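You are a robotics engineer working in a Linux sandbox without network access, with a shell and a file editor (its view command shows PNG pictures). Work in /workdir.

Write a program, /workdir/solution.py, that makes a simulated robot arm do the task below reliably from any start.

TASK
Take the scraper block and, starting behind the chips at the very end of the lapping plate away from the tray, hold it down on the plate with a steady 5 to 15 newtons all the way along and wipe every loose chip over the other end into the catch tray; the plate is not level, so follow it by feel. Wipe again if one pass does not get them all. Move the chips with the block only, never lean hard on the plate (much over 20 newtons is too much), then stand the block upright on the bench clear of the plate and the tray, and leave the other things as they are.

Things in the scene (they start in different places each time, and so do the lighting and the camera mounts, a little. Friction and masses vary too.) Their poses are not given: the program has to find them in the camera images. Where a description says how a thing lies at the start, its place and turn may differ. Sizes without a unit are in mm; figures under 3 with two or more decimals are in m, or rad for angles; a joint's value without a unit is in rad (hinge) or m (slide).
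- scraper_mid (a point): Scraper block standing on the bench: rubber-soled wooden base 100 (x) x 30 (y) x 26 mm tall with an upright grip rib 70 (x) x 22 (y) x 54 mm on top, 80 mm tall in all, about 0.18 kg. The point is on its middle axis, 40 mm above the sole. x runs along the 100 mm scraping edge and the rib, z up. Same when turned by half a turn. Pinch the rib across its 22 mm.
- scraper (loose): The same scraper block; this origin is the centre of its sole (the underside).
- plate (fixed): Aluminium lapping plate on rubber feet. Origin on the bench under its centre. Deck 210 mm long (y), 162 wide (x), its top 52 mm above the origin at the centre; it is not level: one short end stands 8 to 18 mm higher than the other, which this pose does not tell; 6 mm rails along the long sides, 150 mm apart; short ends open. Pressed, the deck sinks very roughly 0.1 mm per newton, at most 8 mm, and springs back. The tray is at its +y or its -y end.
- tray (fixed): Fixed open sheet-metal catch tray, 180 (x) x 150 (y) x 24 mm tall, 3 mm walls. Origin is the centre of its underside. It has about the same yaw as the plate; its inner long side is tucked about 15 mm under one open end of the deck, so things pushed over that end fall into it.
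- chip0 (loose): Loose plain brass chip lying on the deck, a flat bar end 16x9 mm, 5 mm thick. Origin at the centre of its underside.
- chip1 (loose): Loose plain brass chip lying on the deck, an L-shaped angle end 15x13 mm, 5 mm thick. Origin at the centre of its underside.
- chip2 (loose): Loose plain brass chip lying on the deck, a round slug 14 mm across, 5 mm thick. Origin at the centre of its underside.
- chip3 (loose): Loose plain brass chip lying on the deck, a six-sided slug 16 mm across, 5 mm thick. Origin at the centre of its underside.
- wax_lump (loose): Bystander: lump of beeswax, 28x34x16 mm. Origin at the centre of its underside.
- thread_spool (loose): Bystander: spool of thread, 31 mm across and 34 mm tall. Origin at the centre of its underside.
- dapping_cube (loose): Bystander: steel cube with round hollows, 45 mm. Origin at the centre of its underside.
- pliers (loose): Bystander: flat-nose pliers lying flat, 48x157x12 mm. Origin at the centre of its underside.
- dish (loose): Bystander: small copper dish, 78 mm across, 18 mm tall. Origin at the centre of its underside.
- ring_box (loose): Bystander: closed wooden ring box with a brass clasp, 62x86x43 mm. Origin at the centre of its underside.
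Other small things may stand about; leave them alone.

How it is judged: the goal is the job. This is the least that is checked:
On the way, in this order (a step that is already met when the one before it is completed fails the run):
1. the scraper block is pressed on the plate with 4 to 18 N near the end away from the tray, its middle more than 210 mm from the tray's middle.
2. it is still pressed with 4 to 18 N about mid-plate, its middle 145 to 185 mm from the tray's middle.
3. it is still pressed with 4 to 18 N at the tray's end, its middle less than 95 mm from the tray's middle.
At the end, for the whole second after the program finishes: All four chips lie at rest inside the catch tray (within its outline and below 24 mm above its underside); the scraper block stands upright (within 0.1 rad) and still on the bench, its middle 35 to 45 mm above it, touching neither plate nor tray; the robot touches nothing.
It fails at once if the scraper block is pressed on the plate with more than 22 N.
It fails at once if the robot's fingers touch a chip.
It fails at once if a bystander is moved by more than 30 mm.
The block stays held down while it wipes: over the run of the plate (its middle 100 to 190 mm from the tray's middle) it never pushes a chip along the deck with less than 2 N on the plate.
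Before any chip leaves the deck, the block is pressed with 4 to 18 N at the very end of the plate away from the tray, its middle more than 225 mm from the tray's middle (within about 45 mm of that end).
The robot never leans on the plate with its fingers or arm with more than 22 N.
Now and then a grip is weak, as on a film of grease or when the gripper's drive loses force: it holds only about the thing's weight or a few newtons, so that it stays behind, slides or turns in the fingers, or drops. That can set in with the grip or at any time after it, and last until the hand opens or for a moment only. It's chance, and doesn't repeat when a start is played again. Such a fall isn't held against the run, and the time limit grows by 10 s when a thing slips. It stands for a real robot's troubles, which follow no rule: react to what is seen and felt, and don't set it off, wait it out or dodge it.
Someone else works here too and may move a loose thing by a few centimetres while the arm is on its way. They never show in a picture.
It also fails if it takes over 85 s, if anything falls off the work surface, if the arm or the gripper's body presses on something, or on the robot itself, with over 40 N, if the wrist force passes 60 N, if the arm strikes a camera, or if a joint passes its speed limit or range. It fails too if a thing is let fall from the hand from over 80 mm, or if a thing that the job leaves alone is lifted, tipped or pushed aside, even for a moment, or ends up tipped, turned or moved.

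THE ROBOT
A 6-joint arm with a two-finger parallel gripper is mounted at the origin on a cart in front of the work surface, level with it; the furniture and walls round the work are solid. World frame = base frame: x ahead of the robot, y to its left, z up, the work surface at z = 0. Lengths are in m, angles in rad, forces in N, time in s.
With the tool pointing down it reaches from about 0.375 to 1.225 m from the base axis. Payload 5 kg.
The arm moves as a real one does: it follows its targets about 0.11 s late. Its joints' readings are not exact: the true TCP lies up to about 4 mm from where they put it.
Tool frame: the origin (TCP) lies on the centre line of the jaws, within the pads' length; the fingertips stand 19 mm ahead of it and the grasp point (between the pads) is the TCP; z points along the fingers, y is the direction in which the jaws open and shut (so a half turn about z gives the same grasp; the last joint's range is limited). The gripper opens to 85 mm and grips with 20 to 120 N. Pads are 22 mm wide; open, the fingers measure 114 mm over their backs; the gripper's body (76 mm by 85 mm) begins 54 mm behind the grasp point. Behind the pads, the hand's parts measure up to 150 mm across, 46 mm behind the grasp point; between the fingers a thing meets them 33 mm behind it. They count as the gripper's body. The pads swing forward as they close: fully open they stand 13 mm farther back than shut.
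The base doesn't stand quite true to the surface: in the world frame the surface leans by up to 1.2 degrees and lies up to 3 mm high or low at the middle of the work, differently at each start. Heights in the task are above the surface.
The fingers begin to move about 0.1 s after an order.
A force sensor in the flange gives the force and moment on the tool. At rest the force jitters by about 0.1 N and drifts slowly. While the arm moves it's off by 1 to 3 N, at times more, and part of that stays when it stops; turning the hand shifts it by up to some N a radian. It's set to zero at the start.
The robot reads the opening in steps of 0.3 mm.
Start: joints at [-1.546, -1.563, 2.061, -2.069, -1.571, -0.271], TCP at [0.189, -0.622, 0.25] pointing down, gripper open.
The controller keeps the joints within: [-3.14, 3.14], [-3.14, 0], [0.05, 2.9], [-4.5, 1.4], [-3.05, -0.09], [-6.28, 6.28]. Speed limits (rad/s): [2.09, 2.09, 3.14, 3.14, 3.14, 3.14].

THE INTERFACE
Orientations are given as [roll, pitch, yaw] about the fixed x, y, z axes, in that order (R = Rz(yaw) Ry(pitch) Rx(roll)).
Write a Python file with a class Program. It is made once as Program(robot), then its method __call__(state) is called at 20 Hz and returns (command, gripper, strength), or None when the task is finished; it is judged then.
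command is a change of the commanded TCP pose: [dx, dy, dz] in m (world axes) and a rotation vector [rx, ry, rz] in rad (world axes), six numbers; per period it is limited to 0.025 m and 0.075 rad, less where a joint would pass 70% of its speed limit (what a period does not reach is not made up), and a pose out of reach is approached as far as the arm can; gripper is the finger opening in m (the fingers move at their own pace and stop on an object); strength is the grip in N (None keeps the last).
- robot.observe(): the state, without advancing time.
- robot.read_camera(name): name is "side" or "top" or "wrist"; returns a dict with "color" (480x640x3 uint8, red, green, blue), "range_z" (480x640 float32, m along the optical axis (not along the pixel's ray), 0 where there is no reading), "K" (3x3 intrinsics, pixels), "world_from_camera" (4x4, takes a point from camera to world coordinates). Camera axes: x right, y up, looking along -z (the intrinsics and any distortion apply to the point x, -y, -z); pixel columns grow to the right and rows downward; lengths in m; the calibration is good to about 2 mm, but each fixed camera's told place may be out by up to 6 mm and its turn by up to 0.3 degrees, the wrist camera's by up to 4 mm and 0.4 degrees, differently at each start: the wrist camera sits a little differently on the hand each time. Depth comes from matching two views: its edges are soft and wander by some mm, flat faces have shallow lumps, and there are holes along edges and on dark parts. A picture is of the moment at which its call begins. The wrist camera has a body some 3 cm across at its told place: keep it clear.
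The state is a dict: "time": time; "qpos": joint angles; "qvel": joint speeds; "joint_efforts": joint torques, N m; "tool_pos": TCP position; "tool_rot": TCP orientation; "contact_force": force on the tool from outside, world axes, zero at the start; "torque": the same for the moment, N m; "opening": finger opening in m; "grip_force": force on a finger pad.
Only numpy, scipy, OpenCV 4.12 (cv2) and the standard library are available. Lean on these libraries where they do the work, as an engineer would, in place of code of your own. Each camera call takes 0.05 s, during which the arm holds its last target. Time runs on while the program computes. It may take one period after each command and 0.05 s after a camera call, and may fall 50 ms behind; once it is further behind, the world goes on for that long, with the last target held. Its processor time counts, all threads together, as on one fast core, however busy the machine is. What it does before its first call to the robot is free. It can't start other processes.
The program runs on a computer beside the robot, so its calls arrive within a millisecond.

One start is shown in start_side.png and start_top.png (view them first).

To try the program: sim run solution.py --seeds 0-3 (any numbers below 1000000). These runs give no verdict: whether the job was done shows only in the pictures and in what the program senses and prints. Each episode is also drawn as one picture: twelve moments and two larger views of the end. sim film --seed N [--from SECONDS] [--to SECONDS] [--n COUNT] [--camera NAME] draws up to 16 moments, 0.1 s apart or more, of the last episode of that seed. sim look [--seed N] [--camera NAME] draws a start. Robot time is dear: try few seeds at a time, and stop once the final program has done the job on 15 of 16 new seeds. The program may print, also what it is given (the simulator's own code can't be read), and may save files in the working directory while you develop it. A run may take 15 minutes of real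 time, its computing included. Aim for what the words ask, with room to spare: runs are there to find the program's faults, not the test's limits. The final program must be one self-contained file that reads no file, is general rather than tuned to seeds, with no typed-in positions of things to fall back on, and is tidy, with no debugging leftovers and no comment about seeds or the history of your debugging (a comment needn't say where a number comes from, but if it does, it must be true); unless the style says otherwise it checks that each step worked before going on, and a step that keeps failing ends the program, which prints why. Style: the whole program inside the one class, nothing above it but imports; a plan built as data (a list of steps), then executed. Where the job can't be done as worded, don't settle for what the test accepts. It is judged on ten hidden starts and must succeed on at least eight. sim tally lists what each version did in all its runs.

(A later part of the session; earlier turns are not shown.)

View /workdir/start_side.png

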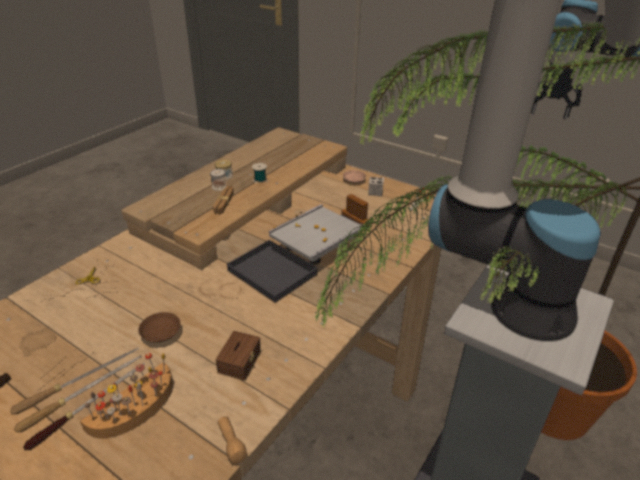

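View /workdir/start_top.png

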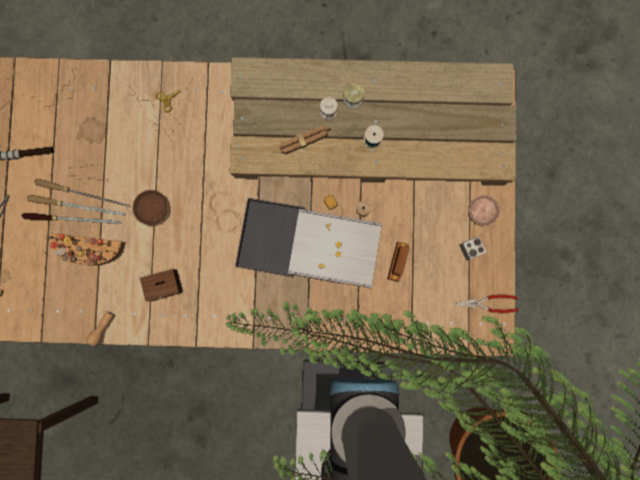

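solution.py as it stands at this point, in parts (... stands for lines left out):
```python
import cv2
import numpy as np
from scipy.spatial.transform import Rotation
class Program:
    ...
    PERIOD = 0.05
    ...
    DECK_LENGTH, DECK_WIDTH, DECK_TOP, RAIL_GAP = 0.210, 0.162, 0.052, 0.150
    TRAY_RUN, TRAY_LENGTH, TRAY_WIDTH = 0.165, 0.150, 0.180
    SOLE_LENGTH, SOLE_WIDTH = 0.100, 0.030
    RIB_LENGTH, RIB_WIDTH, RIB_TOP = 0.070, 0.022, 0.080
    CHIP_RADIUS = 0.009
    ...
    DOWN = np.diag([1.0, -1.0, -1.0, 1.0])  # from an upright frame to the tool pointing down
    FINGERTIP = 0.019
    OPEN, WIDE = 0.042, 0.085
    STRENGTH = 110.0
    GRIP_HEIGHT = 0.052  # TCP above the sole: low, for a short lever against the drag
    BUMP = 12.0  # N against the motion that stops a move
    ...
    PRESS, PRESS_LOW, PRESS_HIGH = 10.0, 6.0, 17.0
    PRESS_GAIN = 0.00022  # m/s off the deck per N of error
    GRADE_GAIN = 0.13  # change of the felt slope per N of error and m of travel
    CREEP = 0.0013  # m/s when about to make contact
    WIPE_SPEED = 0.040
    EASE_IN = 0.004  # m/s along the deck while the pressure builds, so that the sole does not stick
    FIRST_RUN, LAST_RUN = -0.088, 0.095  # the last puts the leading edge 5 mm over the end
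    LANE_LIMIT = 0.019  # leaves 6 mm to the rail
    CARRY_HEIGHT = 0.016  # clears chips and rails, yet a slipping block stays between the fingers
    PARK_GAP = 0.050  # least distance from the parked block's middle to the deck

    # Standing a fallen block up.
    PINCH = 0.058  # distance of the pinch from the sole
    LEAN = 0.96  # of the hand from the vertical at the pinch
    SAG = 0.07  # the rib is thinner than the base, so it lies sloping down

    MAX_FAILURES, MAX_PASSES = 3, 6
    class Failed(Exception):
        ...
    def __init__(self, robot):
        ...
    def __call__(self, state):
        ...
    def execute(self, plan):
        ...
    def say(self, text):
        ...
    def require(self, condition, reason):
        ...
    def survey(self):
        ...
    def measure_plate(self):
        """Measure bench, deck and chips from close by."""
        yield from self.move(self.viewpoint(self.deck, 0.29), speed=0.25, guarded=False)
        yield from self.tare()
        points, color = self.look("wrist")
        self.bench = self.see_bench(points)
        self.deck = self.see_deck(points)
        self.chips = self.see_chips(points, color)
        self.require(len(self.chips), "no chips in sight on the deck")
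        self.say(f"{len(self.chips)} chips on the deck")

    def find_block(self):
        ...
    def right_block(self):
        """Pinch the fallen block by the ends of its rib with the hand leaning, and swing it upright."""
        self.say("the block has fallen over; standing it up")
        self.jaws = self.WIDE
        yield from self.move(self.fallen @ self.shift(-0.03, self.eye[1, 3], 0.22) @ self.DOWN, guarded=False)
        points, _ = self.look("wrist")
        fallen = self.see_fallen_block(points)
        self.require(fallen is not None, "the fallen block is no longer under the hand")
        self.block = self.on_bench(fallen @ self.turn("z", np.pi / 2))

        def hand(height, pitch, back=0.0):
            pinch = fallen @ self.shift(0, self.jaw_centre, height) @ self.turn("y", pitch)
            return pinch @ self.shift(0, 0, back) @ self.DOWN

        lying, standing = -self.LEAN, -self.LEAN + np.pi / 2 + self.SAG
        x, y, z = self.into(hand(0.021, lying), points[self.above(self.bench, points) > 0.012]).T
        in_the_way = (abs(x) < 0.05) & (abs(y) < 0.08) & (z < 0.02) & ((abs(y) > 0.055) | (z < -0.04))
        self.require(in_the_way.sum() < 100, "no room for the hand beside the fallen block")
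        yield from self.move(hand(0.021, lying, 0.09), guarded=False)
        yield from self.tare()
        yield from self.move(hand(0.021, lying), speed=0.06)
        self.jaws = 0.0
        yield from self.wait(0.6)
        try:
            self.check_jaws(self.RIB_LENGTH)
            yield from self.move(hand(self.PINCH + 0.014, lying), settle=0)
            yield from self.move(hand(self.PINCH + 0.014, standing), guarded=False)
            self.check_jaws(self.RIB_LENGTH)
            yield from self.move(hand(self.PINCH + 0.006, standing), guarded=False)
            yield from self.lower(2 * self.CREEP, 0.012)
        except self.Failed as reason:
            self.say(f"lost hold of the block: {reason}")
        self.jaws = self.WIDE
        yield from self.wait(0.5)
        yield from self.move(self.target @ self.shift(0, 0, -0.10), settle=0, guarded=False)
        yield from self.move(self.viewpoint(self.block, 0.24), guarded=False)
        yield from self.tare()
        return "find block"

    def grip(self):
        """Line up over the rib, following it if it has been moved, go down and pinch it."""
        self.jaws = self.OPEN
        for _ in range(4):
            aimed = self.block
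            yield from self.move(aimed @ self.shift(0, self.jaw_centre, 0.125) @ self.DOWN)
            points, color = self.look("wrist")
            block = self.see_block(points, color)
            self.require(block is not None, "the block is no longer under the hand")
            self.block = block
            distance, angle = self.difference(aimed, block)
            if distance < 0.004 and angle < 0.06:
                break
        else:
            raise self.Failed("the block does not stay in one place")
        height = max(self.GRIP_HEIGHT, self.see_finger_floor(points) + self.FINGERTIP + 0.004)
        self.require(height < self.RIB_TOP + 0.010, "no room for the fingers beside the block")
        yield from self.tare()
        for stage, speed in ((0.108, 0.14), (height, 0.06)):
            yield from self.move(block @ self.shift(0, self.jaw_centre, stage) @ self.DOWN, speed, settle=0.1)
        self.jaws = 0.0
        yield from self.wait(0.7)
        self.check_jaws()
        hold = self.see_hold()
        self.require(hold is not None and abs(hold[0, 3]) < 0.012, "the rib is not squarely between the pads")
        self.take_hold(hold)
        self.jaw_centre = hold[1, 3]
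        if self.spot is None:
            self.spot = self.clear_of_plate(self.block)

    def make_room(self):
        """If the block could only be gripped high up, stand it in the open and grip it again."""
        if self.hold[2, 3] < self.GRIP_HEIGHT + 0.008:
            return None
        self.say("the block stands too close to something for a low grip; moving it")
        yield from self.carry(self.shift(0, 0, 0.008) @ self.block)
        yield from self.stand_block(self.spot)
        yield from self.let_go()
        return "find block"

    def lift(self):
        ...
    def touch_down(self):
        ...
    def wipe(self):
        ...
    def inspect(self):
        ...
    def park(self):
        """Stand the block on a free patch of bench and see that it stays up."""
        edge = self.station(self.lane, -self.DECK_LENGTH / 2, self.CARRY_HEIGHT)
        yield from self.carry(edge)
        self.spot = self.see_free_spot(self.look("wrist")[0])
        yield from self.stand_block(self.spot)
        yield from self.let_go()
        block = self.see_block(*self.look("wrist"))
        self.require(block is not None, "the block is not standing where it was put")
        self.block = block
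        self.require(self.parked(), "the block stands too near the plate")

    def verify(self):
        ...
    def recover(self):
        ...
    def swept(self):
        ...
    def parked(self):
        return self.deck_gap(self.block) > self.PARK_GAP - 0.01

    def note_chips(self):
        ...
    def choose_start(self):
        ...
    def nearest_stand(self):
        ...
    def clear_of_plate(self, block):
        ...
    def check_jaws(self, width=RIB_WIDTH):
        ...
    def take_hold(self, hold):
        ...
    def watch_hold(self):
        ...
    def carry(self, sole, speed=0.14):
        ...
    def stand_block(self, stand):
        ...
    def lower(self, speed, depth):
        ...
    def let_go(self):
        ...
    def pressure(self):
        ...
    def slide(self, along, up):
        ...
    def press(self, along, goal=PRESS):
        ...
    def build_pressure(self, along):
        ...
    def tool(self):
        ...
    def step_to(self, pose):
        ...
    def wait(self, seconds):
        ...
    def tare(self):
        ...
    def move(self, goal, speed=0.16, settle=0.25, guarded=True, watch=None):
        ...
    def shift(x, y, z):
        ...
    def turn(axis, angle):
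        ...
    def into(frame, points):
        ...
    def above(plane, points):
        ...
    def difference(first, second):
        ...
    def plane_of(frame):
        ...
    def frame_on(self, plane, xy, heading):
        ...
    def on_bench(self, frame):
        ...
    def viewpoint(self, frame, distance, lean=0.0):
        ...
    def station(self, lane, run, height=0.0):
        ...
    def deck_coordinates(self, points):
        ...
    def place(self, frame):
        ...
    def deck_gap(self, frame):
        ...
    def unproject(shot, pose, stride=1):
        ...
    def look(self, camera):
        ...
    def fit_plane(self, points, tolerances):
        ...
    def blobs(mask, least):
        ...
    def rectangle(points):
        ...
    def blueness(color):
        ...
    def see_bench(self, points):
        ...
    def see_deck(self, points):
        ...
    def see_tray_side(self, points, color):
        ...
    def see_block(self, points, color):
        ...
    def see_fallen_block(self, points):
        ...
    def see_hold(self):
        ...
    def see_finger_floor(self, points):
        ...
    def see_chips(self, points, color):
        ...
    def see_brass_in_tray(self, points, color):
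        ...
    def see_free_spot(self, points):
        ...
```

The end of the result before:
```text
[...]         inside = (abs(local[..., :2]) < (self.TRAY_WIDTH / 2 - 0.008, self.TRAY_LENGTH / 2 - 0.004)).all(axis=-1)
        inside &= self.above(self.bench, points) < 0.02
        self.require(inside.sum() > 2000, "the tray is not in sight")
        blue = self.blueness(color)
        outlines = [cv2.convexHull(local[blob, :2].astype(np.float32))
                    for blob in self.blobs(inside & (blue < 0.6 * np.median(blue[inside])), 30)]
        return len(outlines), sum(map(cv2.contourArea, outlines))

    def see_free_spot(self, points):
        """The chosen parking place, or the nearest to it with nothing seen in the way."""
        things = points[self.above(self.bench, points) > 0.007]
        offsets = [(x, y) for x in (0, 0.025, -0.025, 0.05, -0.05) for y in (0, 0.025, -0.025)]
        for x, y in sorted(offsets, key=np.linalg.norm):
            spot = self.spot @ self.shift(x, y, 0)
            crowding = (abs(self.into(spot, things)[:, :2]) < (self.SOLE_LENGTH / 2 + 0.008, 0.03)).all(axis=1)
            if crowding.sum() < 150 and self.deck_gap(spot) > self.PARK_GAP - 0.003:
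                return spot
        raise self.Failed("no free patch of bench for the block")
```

```bash
cd /workdir; python3 - <<'E'
s=open('solution.py').read()
def rep(a,b):
    global s
    assert s.count(a)==1,a
    s=s.replace(a,b)
rep('''        yield from self.move(hand(0.021, lying), speed=0.06)
        self.jaws = 0.0
        yield from self.wait(0.6)
        try:
''','''        try:
            yield from self.move(hand(self.PINCH_HEIGHT, lying), speed=0.06)
            self.jaws = 0.0
            yield from self.wait(0.6)
''')
s=s.replace("hand(0.021,","hand(self.PINCH_HEIGHT,")
rep('''    LEAN =''','''    PINCH_HEIGHT = 0.021  # above the bench, which the leaning pads then just clear
    LEAN =''')
rep('''        yield from self.tare()
        return "find block"

    def grip''','''        yield from self.tare()
        self.require(self.see_block(*self.look("wrist")) is not None, "the block is still not standing")
        return "find block"

    def grip''')
rep('''            yield from self.move(aimed @ self.shift(0, self.jaw_centre, 0.125) @ self.DOWN)
''','''            yield from self.move(aimed @ self.shift(0, self.jaw_centre, 0.115) @ self.DOWN, settle=0.15)
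            yield from self.tare()
''')
rep('''        yield from self.tare()
        for stage, speed in ((0.108, 0.14), (height, 0.06)):
            yield from self.move(block @ self.shift(0, self.jaw_centre, stage) @ self.DOWN, speed, settle=0.1)
''','''        yield from self.move(block @ self.shift(0, self.jaw_centre, height) @ self.DOWN, 0.06, settle=0.1)
''')
rep('''                continue
        yield from self.let_go()
''','''                continue
        yield from self.let_go()
        yield from self.tare()
''')
rep('''        return self.deck_gap(self.block) > self.PARK_GAP - 0.01
''','''        """Whether the sole's whole outline is well outside the plate and the tray."""
        lane, run, _ = np.array([self.place(self.block @ self.shift(x, y, 0))
                                 for x in np.linspace(-self.SOLE_LENGTH / 2, self.SOLE_LENGTH / 2, 7)
                                 for y in (-self.SOLE_WIDTH / 2, self.SOLE_WIDTH / 2)]).T
        outside = np.max([abs(lane) - self.TRAY_WIDTH / 2, -run - self.DECK_LENGTH / 2,
                          run - self.TRAY_RUN - self.TRAY_LENGTH / 2], axis=0)
        return outside.min() > 0.010
''')
rep('''"the block stands too near the plate")''','''"the block stands too near the plate or the tray")''')
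rep('''    PARK_GAP = 0.050  # least distance from the parked block's middle to the deck''','''    PARK_GAP = 0.050  # room to leave between the parked block's middle and the deck''')
open('solution.py','w').write(s)
E
awk 'length>120' solution.py; sed -n 312,455p solution.py; sim run solution.py --seeds 100-107
```

```text
        self.block = block
        self.require(self.parked(), "the block stands too near the plate or the tray")

    def verify(self):
        """With the hand empty, look at the whole deck, aslant so as to see into the tray under its end."""
        yield from self.move(self.viewpoint(self.station(0, 0.03), 0.31, -0.4 * self.toward), speed=0.2)
        points, color = self.look("wrist")
        self.chips = self.see_chips(points, color)
        if not self.swept():
            self.say("chips are still on the deck")
            return "find block"
        groups, area = self.see_brass_in_tray(points, color)
        self.say(f"done: deck clear, block parked, {area * 1e6:.0f} mm2 of brass in the tray in {groups} groups")

    def recover(self):
        """Stop, put the block down if it is still between the fingers, and clear the hand."""
        for _ in range(8):
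            try:
                yield from self.wait(0.15)
                hold = None if self.hold is None else self.see_hold()
                if hold is not None:
                    self.take_hold(hold)
                    yield from self.stand_block(self.nearest_stand())
                break
            except self.Failed:
                continue
        yield from self.let_go()
        yield from self.tare()

    # ---------------------------------------------------------------- decisions

    def swept(self):
        return self.chips is not None and len(self.chips) == 0

    def parked(self):
        """Whether the sole's whole outline is well outside the plate and the tray."""
        lane, run, _ = np.array([self.place(self.block @ self.shift(x, y, 0))
                                 for x in np.linspace(-self.SOLE_LENGTH / 2, self.SOLE_LENGTH / 2, 7)
                                 for y in (-self.SOLE_WIDTH / 2, self.SOLE_WIDTH / 2)]).T
        outside = np.max([abs(lane) - self.TRAY_WIDTH / 2, -run - self.DECK_LENGTH / 2,
                          run - self.TRAY_RUN - self.TRAY_LENGTH / 2], axis=0)
        return outside.min() > 0.010

    def note_chips(self):
        """Add the chips now in view, in case one has been moved."""
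        self.chips = np.vstack([self.chips, self.see_chips(*self.look("wrist"))])

    def choose_start(self):
        """Lane and run at which to start: all chips at once if they fit, else the near ones."""
        near, far = self.chips[:, 0].min(), self.chips[:, 0].max()
        reach = self.SOLE_LENGTH / 2 - self.CHIP_RADIUS - 0.002
        lane = (near + far) / 2 if far - near < 2 * reach else near + reach - 0.007
        behind = self.chips[:, 1].min() - self.CHIP_RADIUS - self.SOLE_WIDTH / 2 - 0.007
        return (np.clip(lane, -self.LANE_LIMIT, self.LANE_LIMIT),
                np.clip(behind, -self.DECK_LENGTH / 2 - 0.008, self.FIRST_RUN))

    def nearest_stand(self):
        """Where to put a slipping block: on the deck, drawn back from the chips, or on the bench."""
        lane, run, height = self.place(self.block)
        if self.deck_gap(self.block) > self.SOLE_WIDTH / 2 or height < -0.01:
            return self.spot
        lane = np.clip(lane, -self.LANE_LIMIT, self.LANE_LIMIT)
        return self.station(lane, np.clip(run - 0.006, self.FIRST_RUN - 0.008, self.LAST_RUN - 0.012))

    def clear_of_plate(self, block):
        """The block's place on the bench, moved straight away from the plate if it is too close."""
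        if self.deck_gap(block) > self.PARK_GAP:
            return block
        lane, _, _ = self.place(block)
        return self.on_bench(self.station(lane, -self.DECK_LENGTH / 2 - self.PARK_GAP - 0.005))

    # ---------------------------------------------------------------- handling the block

    def check_jaws(self, width=RIB_WIDTH):
        self.require(abs(self.state["opening"] - width) < 0.003, "the jaws are not shut on the rib")
        self.require(self.state["grip_force"] > 0.3 * self.STRENGTH, "the grip has lost its force")

    def take_hold(self, hold):
        self.require(hold is not None, "the block is not in the hand")
        self.hold = hold
        self.block = self.tool() @ hold

    def watch_hold(self):
        """Fail if the block has moved in the fingers."""
        hold = self.see_hold()
        self.require(hold is not None, "the block has dropped out of the fingers")
        self.block = self.tool() @ hold
        distance, angle = self.difference(self.hold, hold)
        self.require(distance < 0.0025 and angle < 0.04, "the block is slipping in the fingers")

    def carry(self, sole, speed=0.14):
        """Move the held block to a pose, watching it on the way."""
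        yield from self.move(sole @ np.linalg.inv(self.hold), speed, settle=0.15, watch=self.watch_hold)

    def stand_block(self, stand):
        """Move level to above a stand, then lower the block until it is felt to rest."""
        gap = self.into(stand, self.block[:3, 3])[2]
        yield from self.carry(stand @ self.shift(0, 0, gap), speed=0.08)
        if gap < 0.002:
            return
        yield from self.carry(stand @ self.shift(0, 0, min(gap, 0.002)))
        yield from self.lower(self.CREEP, 0.005)
        self.watch_hold()

    def lower(self, speed, depth):
        """Go straight down until contact is felt, but no further than the depth."""
        yield from self.tare()
        for _ in range(round(depth / speed / self.PERIOD)):
            if (self.state["contact_force"] - self.zero)[2] > 2.0:
                yield from self.step_to(self.tool())
                return
            yield from self.step_to(self.shift(0, 0, -speed * self.PERIOD) @ self.target)

    def let_go(self):
        """Open the hand and raise the fingertips clear of the rib."""
        self.jaws, self.hold = self.OPEN, None
        yield from self.wait(0.45)
        rise = np.clip(0.21 - self.target[2, 3], 0.0, 0.075)
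        yield from self.move(self.shift(0, 0, rise) @ self.target, guarded=False)

    # ---------------------------------------------------------------- force control on the deck

    def pressure(self):
        return (self.state["contact_force"] - self.zero) @ self.deck[:3, 2]

    def slide(self, along, up):
        """One period at the given speeds along and off the deck."""
        self.check_jaws()
        self.run += along * self.PERIOD
        self.height += up * self.PERIOD
        yield from self.step_to(self.station(self.lane, self.run, self.height) @ np.linalg.inv(self.hold))

    def press(self, along, goal=PRESS):
        """One period of sliding while steering the height by the pressure."""
        drag = (self.state["contact_force"] - self.zero) @ self.deck[:3, :2]
        self.require(np.linalg.norm(drag) < 22.0, "the block is jammed")
        error = self.pressure() - goal
        if self.pressure() > self.PRESS_HIGH:
            along, error = 0.0, 2 * error
        self.grade = np.clip(self.grade + self.GRADE_GAIN * error * along * self.PERIOD, -0.03, 0.03)
        yield from self.slide(along, self.PRESS_GAIN * error + self.grade * along)

    def build_pressure(self, along):
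        """Press until the force is nearly right, watching that the block does not give way instead."""
seed 100: ran (48.85 s)
  peaks (forces smoothed over 0.04 s; joint_speed as a share of its limit): {'wrist_N': 10.62, 'joint_speed': 0.48}
  printed:
      3.9 s  4 chips on the deck
     21.1 s  pass 1: pressed with 7.9 to 12.2 N
     35.1 s  pass 2: pressed with 8.1 to 11.6 N
     47.5 s  done: deck clear, block parked, 599 mm2 of brass in the tray in 4 groups
seed 101: ran (47.75 s)
  peaks (forces smoothed over 0.04 s; joint_speed as a share of its limit): {'wrist_N': 11.97, 'joint_speed': 0.5}
  printed:
      3.8 s  4 chips on the deck
     20.5 s  pass 1: pressed with 7.9 to 12.8 N
     34.3 s  pass 2: pressed with 7.9 to 12.8 N
     46.4 s  done: deck clear, block parked, 513 mm2 of brass in the tray in 4 groups
seed 102: ran (34.3 s)
  peaks (forces smoothed over 0.04 s; joint_speed as a share of its limit): {'wrist_N': 11.77, 'joint_speed': 0.45}
  printed:
      3.5 s  4 chips on the deck
     20.8 s  pass 1: pressed with 8.0 to 12.2 N
     33.0 s  done: deck clear, block parked, 626 mm2 of brass in the tray in 4 groups
seed 103: ran (48.05 s)
  peaks (forces smoothed over 0.04 s; joint_speed as a share of its limit): {'wrist_N': 13.6, 'joint_speed': 0.49}
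  printed:
      4.0 s  4 chips on the deck
     20.6 s  pass 1: pressed with 7.6 to 12.0 N
     34.4 s  pass 2: pressed with 7.9 to 11.8 N
     46.7 s  done: deck clear, block parked, 512 mm2 of brass in the tray in 4 groups
seed 104: ran (45.4 s)
  peaks (forces smoothed over 0.04 s; joint_speed as a share of its limit): {'wrist_N': 10.79, 'joint_speed': 0.51}
  printed:
      4.0 s  4 chips on the deck
     19.4 s  pass 1: pressed with 8.1 to 11.1 N
     32.5 s  pass 2: pressed with 8.6 to 11.2 N
     44.0 s  done: deck clear, block parked, 547 mm2 of brass in the tray in 4 groups
seed 105: ran (46.2 s)
  peaks (forces smoothed over 0.04 s; joint_speed as a share of its limit): {'wrist_N': 9.96, 'joint_speed': 0.47}
  printed:
      3.9 s  4 chips on the deck
     19.5 s  pass 1: pressed with 7.6 to 11.0 N
     32.8 s  pass 2: pressed with 8.3 to 10.7 N
     44.9 s  done: deck clear, block parked, 632 mm2 of brass in the tray in 4 groups
seed 106: ran (65.5 s)
  peaks (forces smoothed over 0.04 s; joint_speed as a share of its limit): {'wrist_N': 11.8, 'joint_speed': 0.49}
  printed:
      4.0 s  4 chips on the deck
      8.1 s  grip failed: the grip has lost its force
     13.2 s  lift failed: the block is slipping in the fingers
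     21.0 s  grip failed: the grip has lost its force
     37.9 s  pass 1: pressed with 7.9 to 12.2 N
     51.8 s  pass 2: pressed with 7.8 to 12.5 N
     64.2 s  done: deck clear, block parked, 556 mm2 of brass in the tray in 4 groups
seed 107: ran (32.55 s)
  peaks (forces smoothed over 0.04 s; joint_speed as a share of its limit): {'wrist_N': 12.1, 'joint_speed': 0.48}
  printed:
      3.7 s  4 chips on the deck
     19.4 s  pass 1: pressed with 7.8 to 10.9 N
     31.2 s  done: deck clear, block parked, 446 mm2 of brass in the tray in 4 groups
seed 100 drawn, picture: /workdir/pics/film_47_100.png
seed 101 drawn, picture: /workdir/pics/film_47_101.png
seed 102 drawn, picture: /workdir/pics/film_47_102.png
seed 103 drawn, picture: /workdir/pics/film_47_103.png
seed 104 drawn, picture: /workdir/pics/film_47_104.png
seed 105 drawn, picture: /workdir/pics/film_47_105.png
seed 106 drawn, picture: /workdir/pics/film_47_106.png
seed 107 drawn, picture: /workdir/pics/film_47_107.png
8 run
```

```bash
cd /workdir; sim run solution.py --seeds 108-115 | grep -v drawn; python3 - <<'E'
import cv2,glob,numpy as np
for k,rng in enumerate((range(100,108),range(108,116))):
    t=[]
    for s in rng:
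        i=cv2.imread(glob.glob(f'/workdir/pics/film_*_{s}.png')[0])[675:]
        i=np.hstack([i[:330,:600],cv2.resize(i[110:330,720:1120],(600,330))]); i=cv2.resize(i,None,fx=.8,fy=.8,interpolation=cv2.INTER_AREA)
        cv2.putText(i,str(s),(5,50),0,.8,(255,255,255),2); t.append(i)
    cv2.imwrite(f'/tmp/e{k}.png',np.vstack([np.hstack(t[j:j+2]) for j in range(0,8,2)]))
E
```

View /tmp/e0.png

View /tmp/e1.png

```text
seed 108: ran (33.45 s)
  peaks (forces smoothed over 0.04 s; joint_speed as a share of its limit): {'wrist_N': 10.2, 'joint_speed': 0.48}
  printed:
      4.0 s  4 chips on the deck
     20.2 s  pass 1: pressed with 8.3 to 11.3 N
     32.1 s  done: deck clear, block parked, 570 mm2 of brass in the tray in 4 groups
seed 109: ran (48.15 s)
  peaks (forces smoothed over 0.04 s; joint_speed as a share of its limit): {'wrist_N': 11.83, 'joint_speed': 0.52}
  printed:
      4.2 s  4 chips on the deck
     20.9 s  pass 1: pressed with 8.0 to 12.3 N
     34.8 s  pass 2: pressed with 8.2 to 12.4 N
     46.8 s  done: deck clear, block parked, 626 mm2 of brass in the tray in 4 groups
seed 110: ran (46.95 s)
  peaks (forces smoothed over 0.04 s; joint_speed as a share of its limit): {'wrist_N': 9.91, 'joint_speed': 0.49}
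  printed:
      3.9 s  4 chips on the deck
     19.9 s  pass 1: pressed with 8.4 to 11.0 N
     33.7 s  pass 2: pressed with 7.9 to 10.5 N
     45.6 s  done: deck clear, block parked, 656 mm2 of brass in the tray in 4 groups
seed 111: ran (64.1 s)
  peaks (forces smoothed over 0.04 s; joint_speed as a share of its limit): {'wrist_N': 12.78, 'joint_speed': 0.48}
  printed:
      3.6 s  4 chips on the deck
     10.3 s  touch down failed: the block is slipping in the fingers
     20.6 s  touch down failed: the grip has lost its force
     36.7 s  pass 1: pressed with 7.9 to 12.0 N
     50.6 s  pass 2: pressed with 7.7 to 12.1 N
     62.8 s  done: deck clear, block parked, 605 mm2 of brass in the tray in 4 groups
seed 112: ran (48.05 s)
  peaks (forces smoothed over 0.04 s; joint_speed as a share of its limit): {'wrist_N': 10.86, 'joint_speed': 0.52}
  printed:
      4.0 s  4 chips on the deck
     20.6 s  pass 1: pressed with 8.4 to 11.4 N
     34.7 s  pass 2: pressed with 8.6 to 11.4 N
     46.7 s  done: deck clear, block parked, 632 mm2 of brass in the tray in 4 groups
seed 113: ran (46.75 s)
  peaks (forces smoothed over 0.04 s; joint_speed as a share of its limit): {'wrist_N': 13.24, 'joint_speed': 0.48}
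  printed:
      3.9 s  4 chips on the deck
     19.9 s  pass 1: pressed with 8.0 to 12.5 N
     33.3 s  pass 2: pressed with 8.2 to 12.6 N
     45.4 s  done: deck clear, block parked, 609 mm2 of brass in the tray in 4 groups
seed 114: ran (47.2 s)
  peaks (forces smoothed over 0.04 s; joint_speed as a share of its limit): {'wrist_N': 13.37, 'joint_speed': 0.49}
  printed:
      4.0 s  4 chips on the deck
     20.2 s  pass 1: pressed with 7.2 to 12.8 N
     33.6 s  pass 2: pressed with 7.9 to 13.1 N
     45.9 s  done: deck clear, block parked, 597 mm2 of brass in the tray in 4 groups
seed 115: ran (48.4 s)
  peaks (forces smoothed over 0.04 s; joint_speed as a share of its limit): {'wrist_N': 11.62, 'joint_speed': 0.51}
  printed:
      4.0 s  4 chips on the deck
     20.9 s  pass 1: pressed with 7.7 to 11.0 N
     35.3 s  pass 2: pressed with 7.7 to 11.0 N
     47.0 s  done: deck clear, block parked, 537 mm2 of brass in the tray in 4 groups
8 run
```

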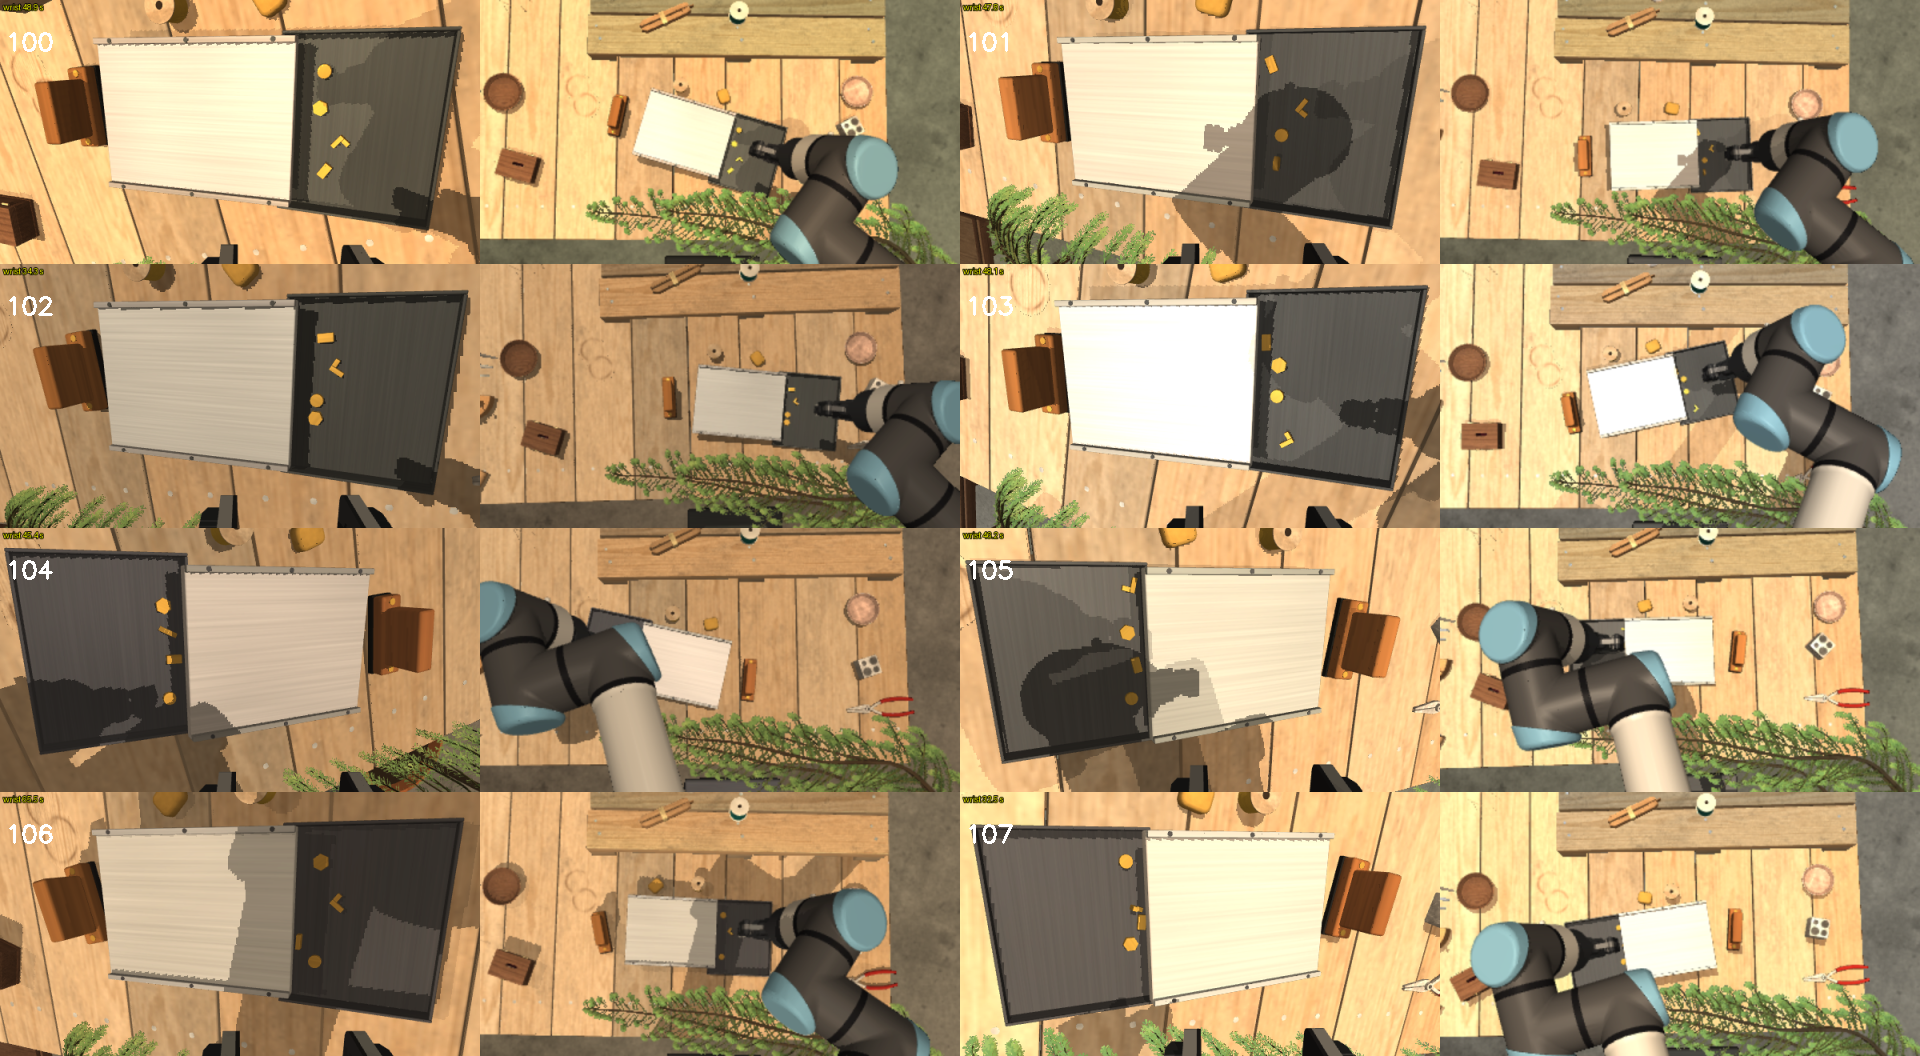

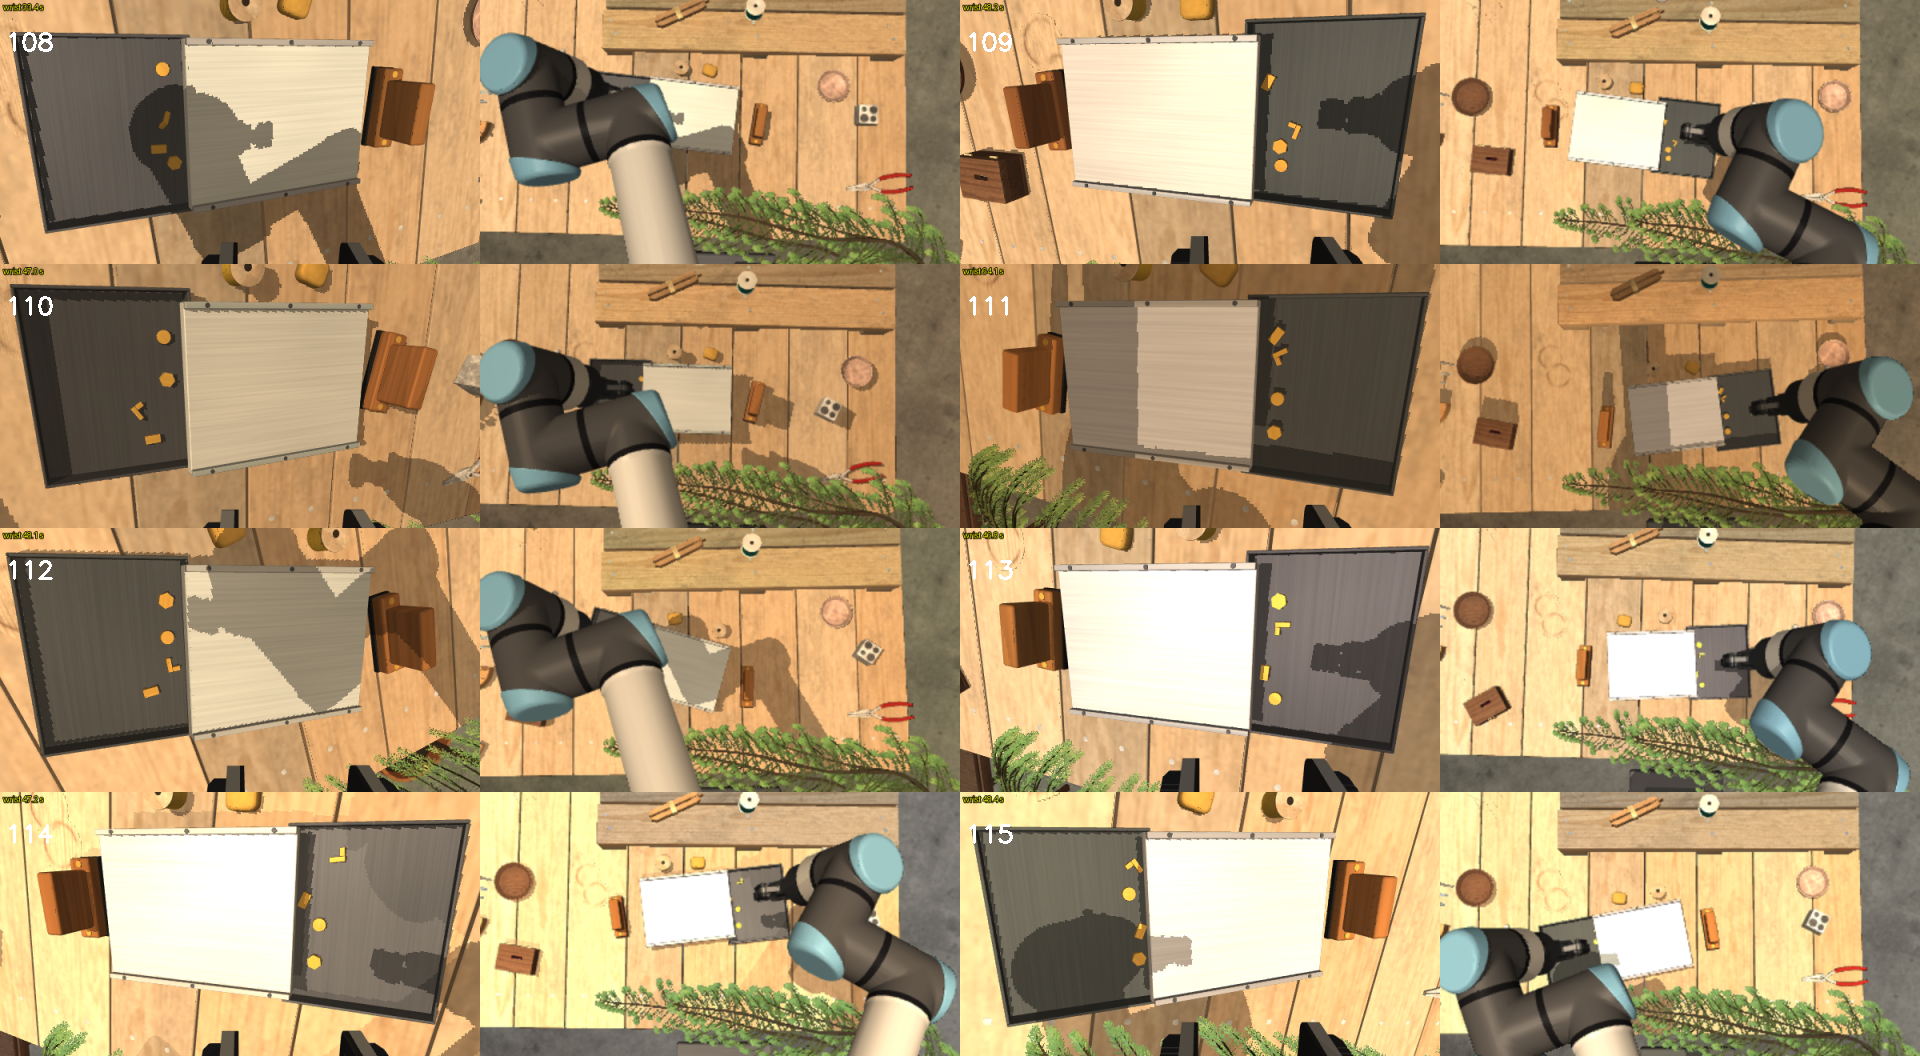

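```bash
cd /workdir; rm -rf dev __pycache__; sim tally; python3 - <<'E'
import re
s=open('solution.py').read()
used=set(re.findall(r'self\.(\w+)',s)); defined=set(re.findall(r'(?:def|class) (\w+)',s))|set(re.findall(r'\b([A-Z][A-Z_]+)\b(?=[A-Z_, ]* = )',s))|set(re.findall(r'self\.(\w+)(?= =)',s))
print('undefined',used-defined,'unused',defined-used, len(s.splitlines()),'lines')
E
ls
```

```text
versions 1-7: 20 runs
version 8, dev/f_C.py: 1 runs, on seeds 15; peak wrist force 15 N, highest fall 39 mm, largest shift of a thing to be left alone 0 mm
version 9, dev/f_D.py: 1 runs, on seeds 16; peak wrist force 11 N, highest fall 21 mm, largest shift of a thing to be left alone 0 mm
version 10, dev/f_B.py: 1 runs, on seeds 15; peak wrist force 16 N, highest fall 34 mm, largest shift of a thing to be left alone 0 mm
version 11, dev/f_E.py: 1 runs, on seeds 17; peak wrist force 13 N, highest fall 27 mm, largest shift of a thing to be left alone 0 mm
version 12, dev/f_F.py: 1 runs, on seeds 18; peak wrist force 12 N, highest fall 31 mm, largest shift of a thing to be left alone 0 mm
version 13, dev/f_H.py: 1 runs, on seeds 19; peak wrist force 3 N, highest fall 42 mm, largest shift of a thing to be left alone 0 mm
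version 14, dev/f_G.py: 1 runs, on seeds 20; peak wrist force 61 N, highest fall 0 mm, largest shift of a thing to be left alone 0 mm
version 15, dev/f_G.py: 1 runs, on seeds 20; peak wrist force 22 N, highest fall 23 mm, largest shift of a thing to be left alone 0 mm
version 16, dev/logged.py: 8 runs, on seeds 21-28; peak wrist force 14 N, highest fall 39 mm, largest shift of a thing to be left alone 0 mm
version 17, dev/f_F.py: 2 runs, on seeds 18,24; peak wrist force 15 N, highest fall 43 mm, largest shift of a thing to be left alone 0 mm
version 18, dev/f_H.py: 1 runs, on seeds 19; peak wrist force 14 N, highest fall 41 mm, largest shift of a thing to be left alone 0 mm
version 19, solution.py as it stands: 16 runs, on seeds 100-115; peak wrist force 14 N, highest fall 41 mm, largest shift of a thing to be left alone 0 mm
undefined set() unused {'__init__', 'hand', '__call__', 'Program'} 744 lines
pics
solution.py
start_side.png
start_top.png
```

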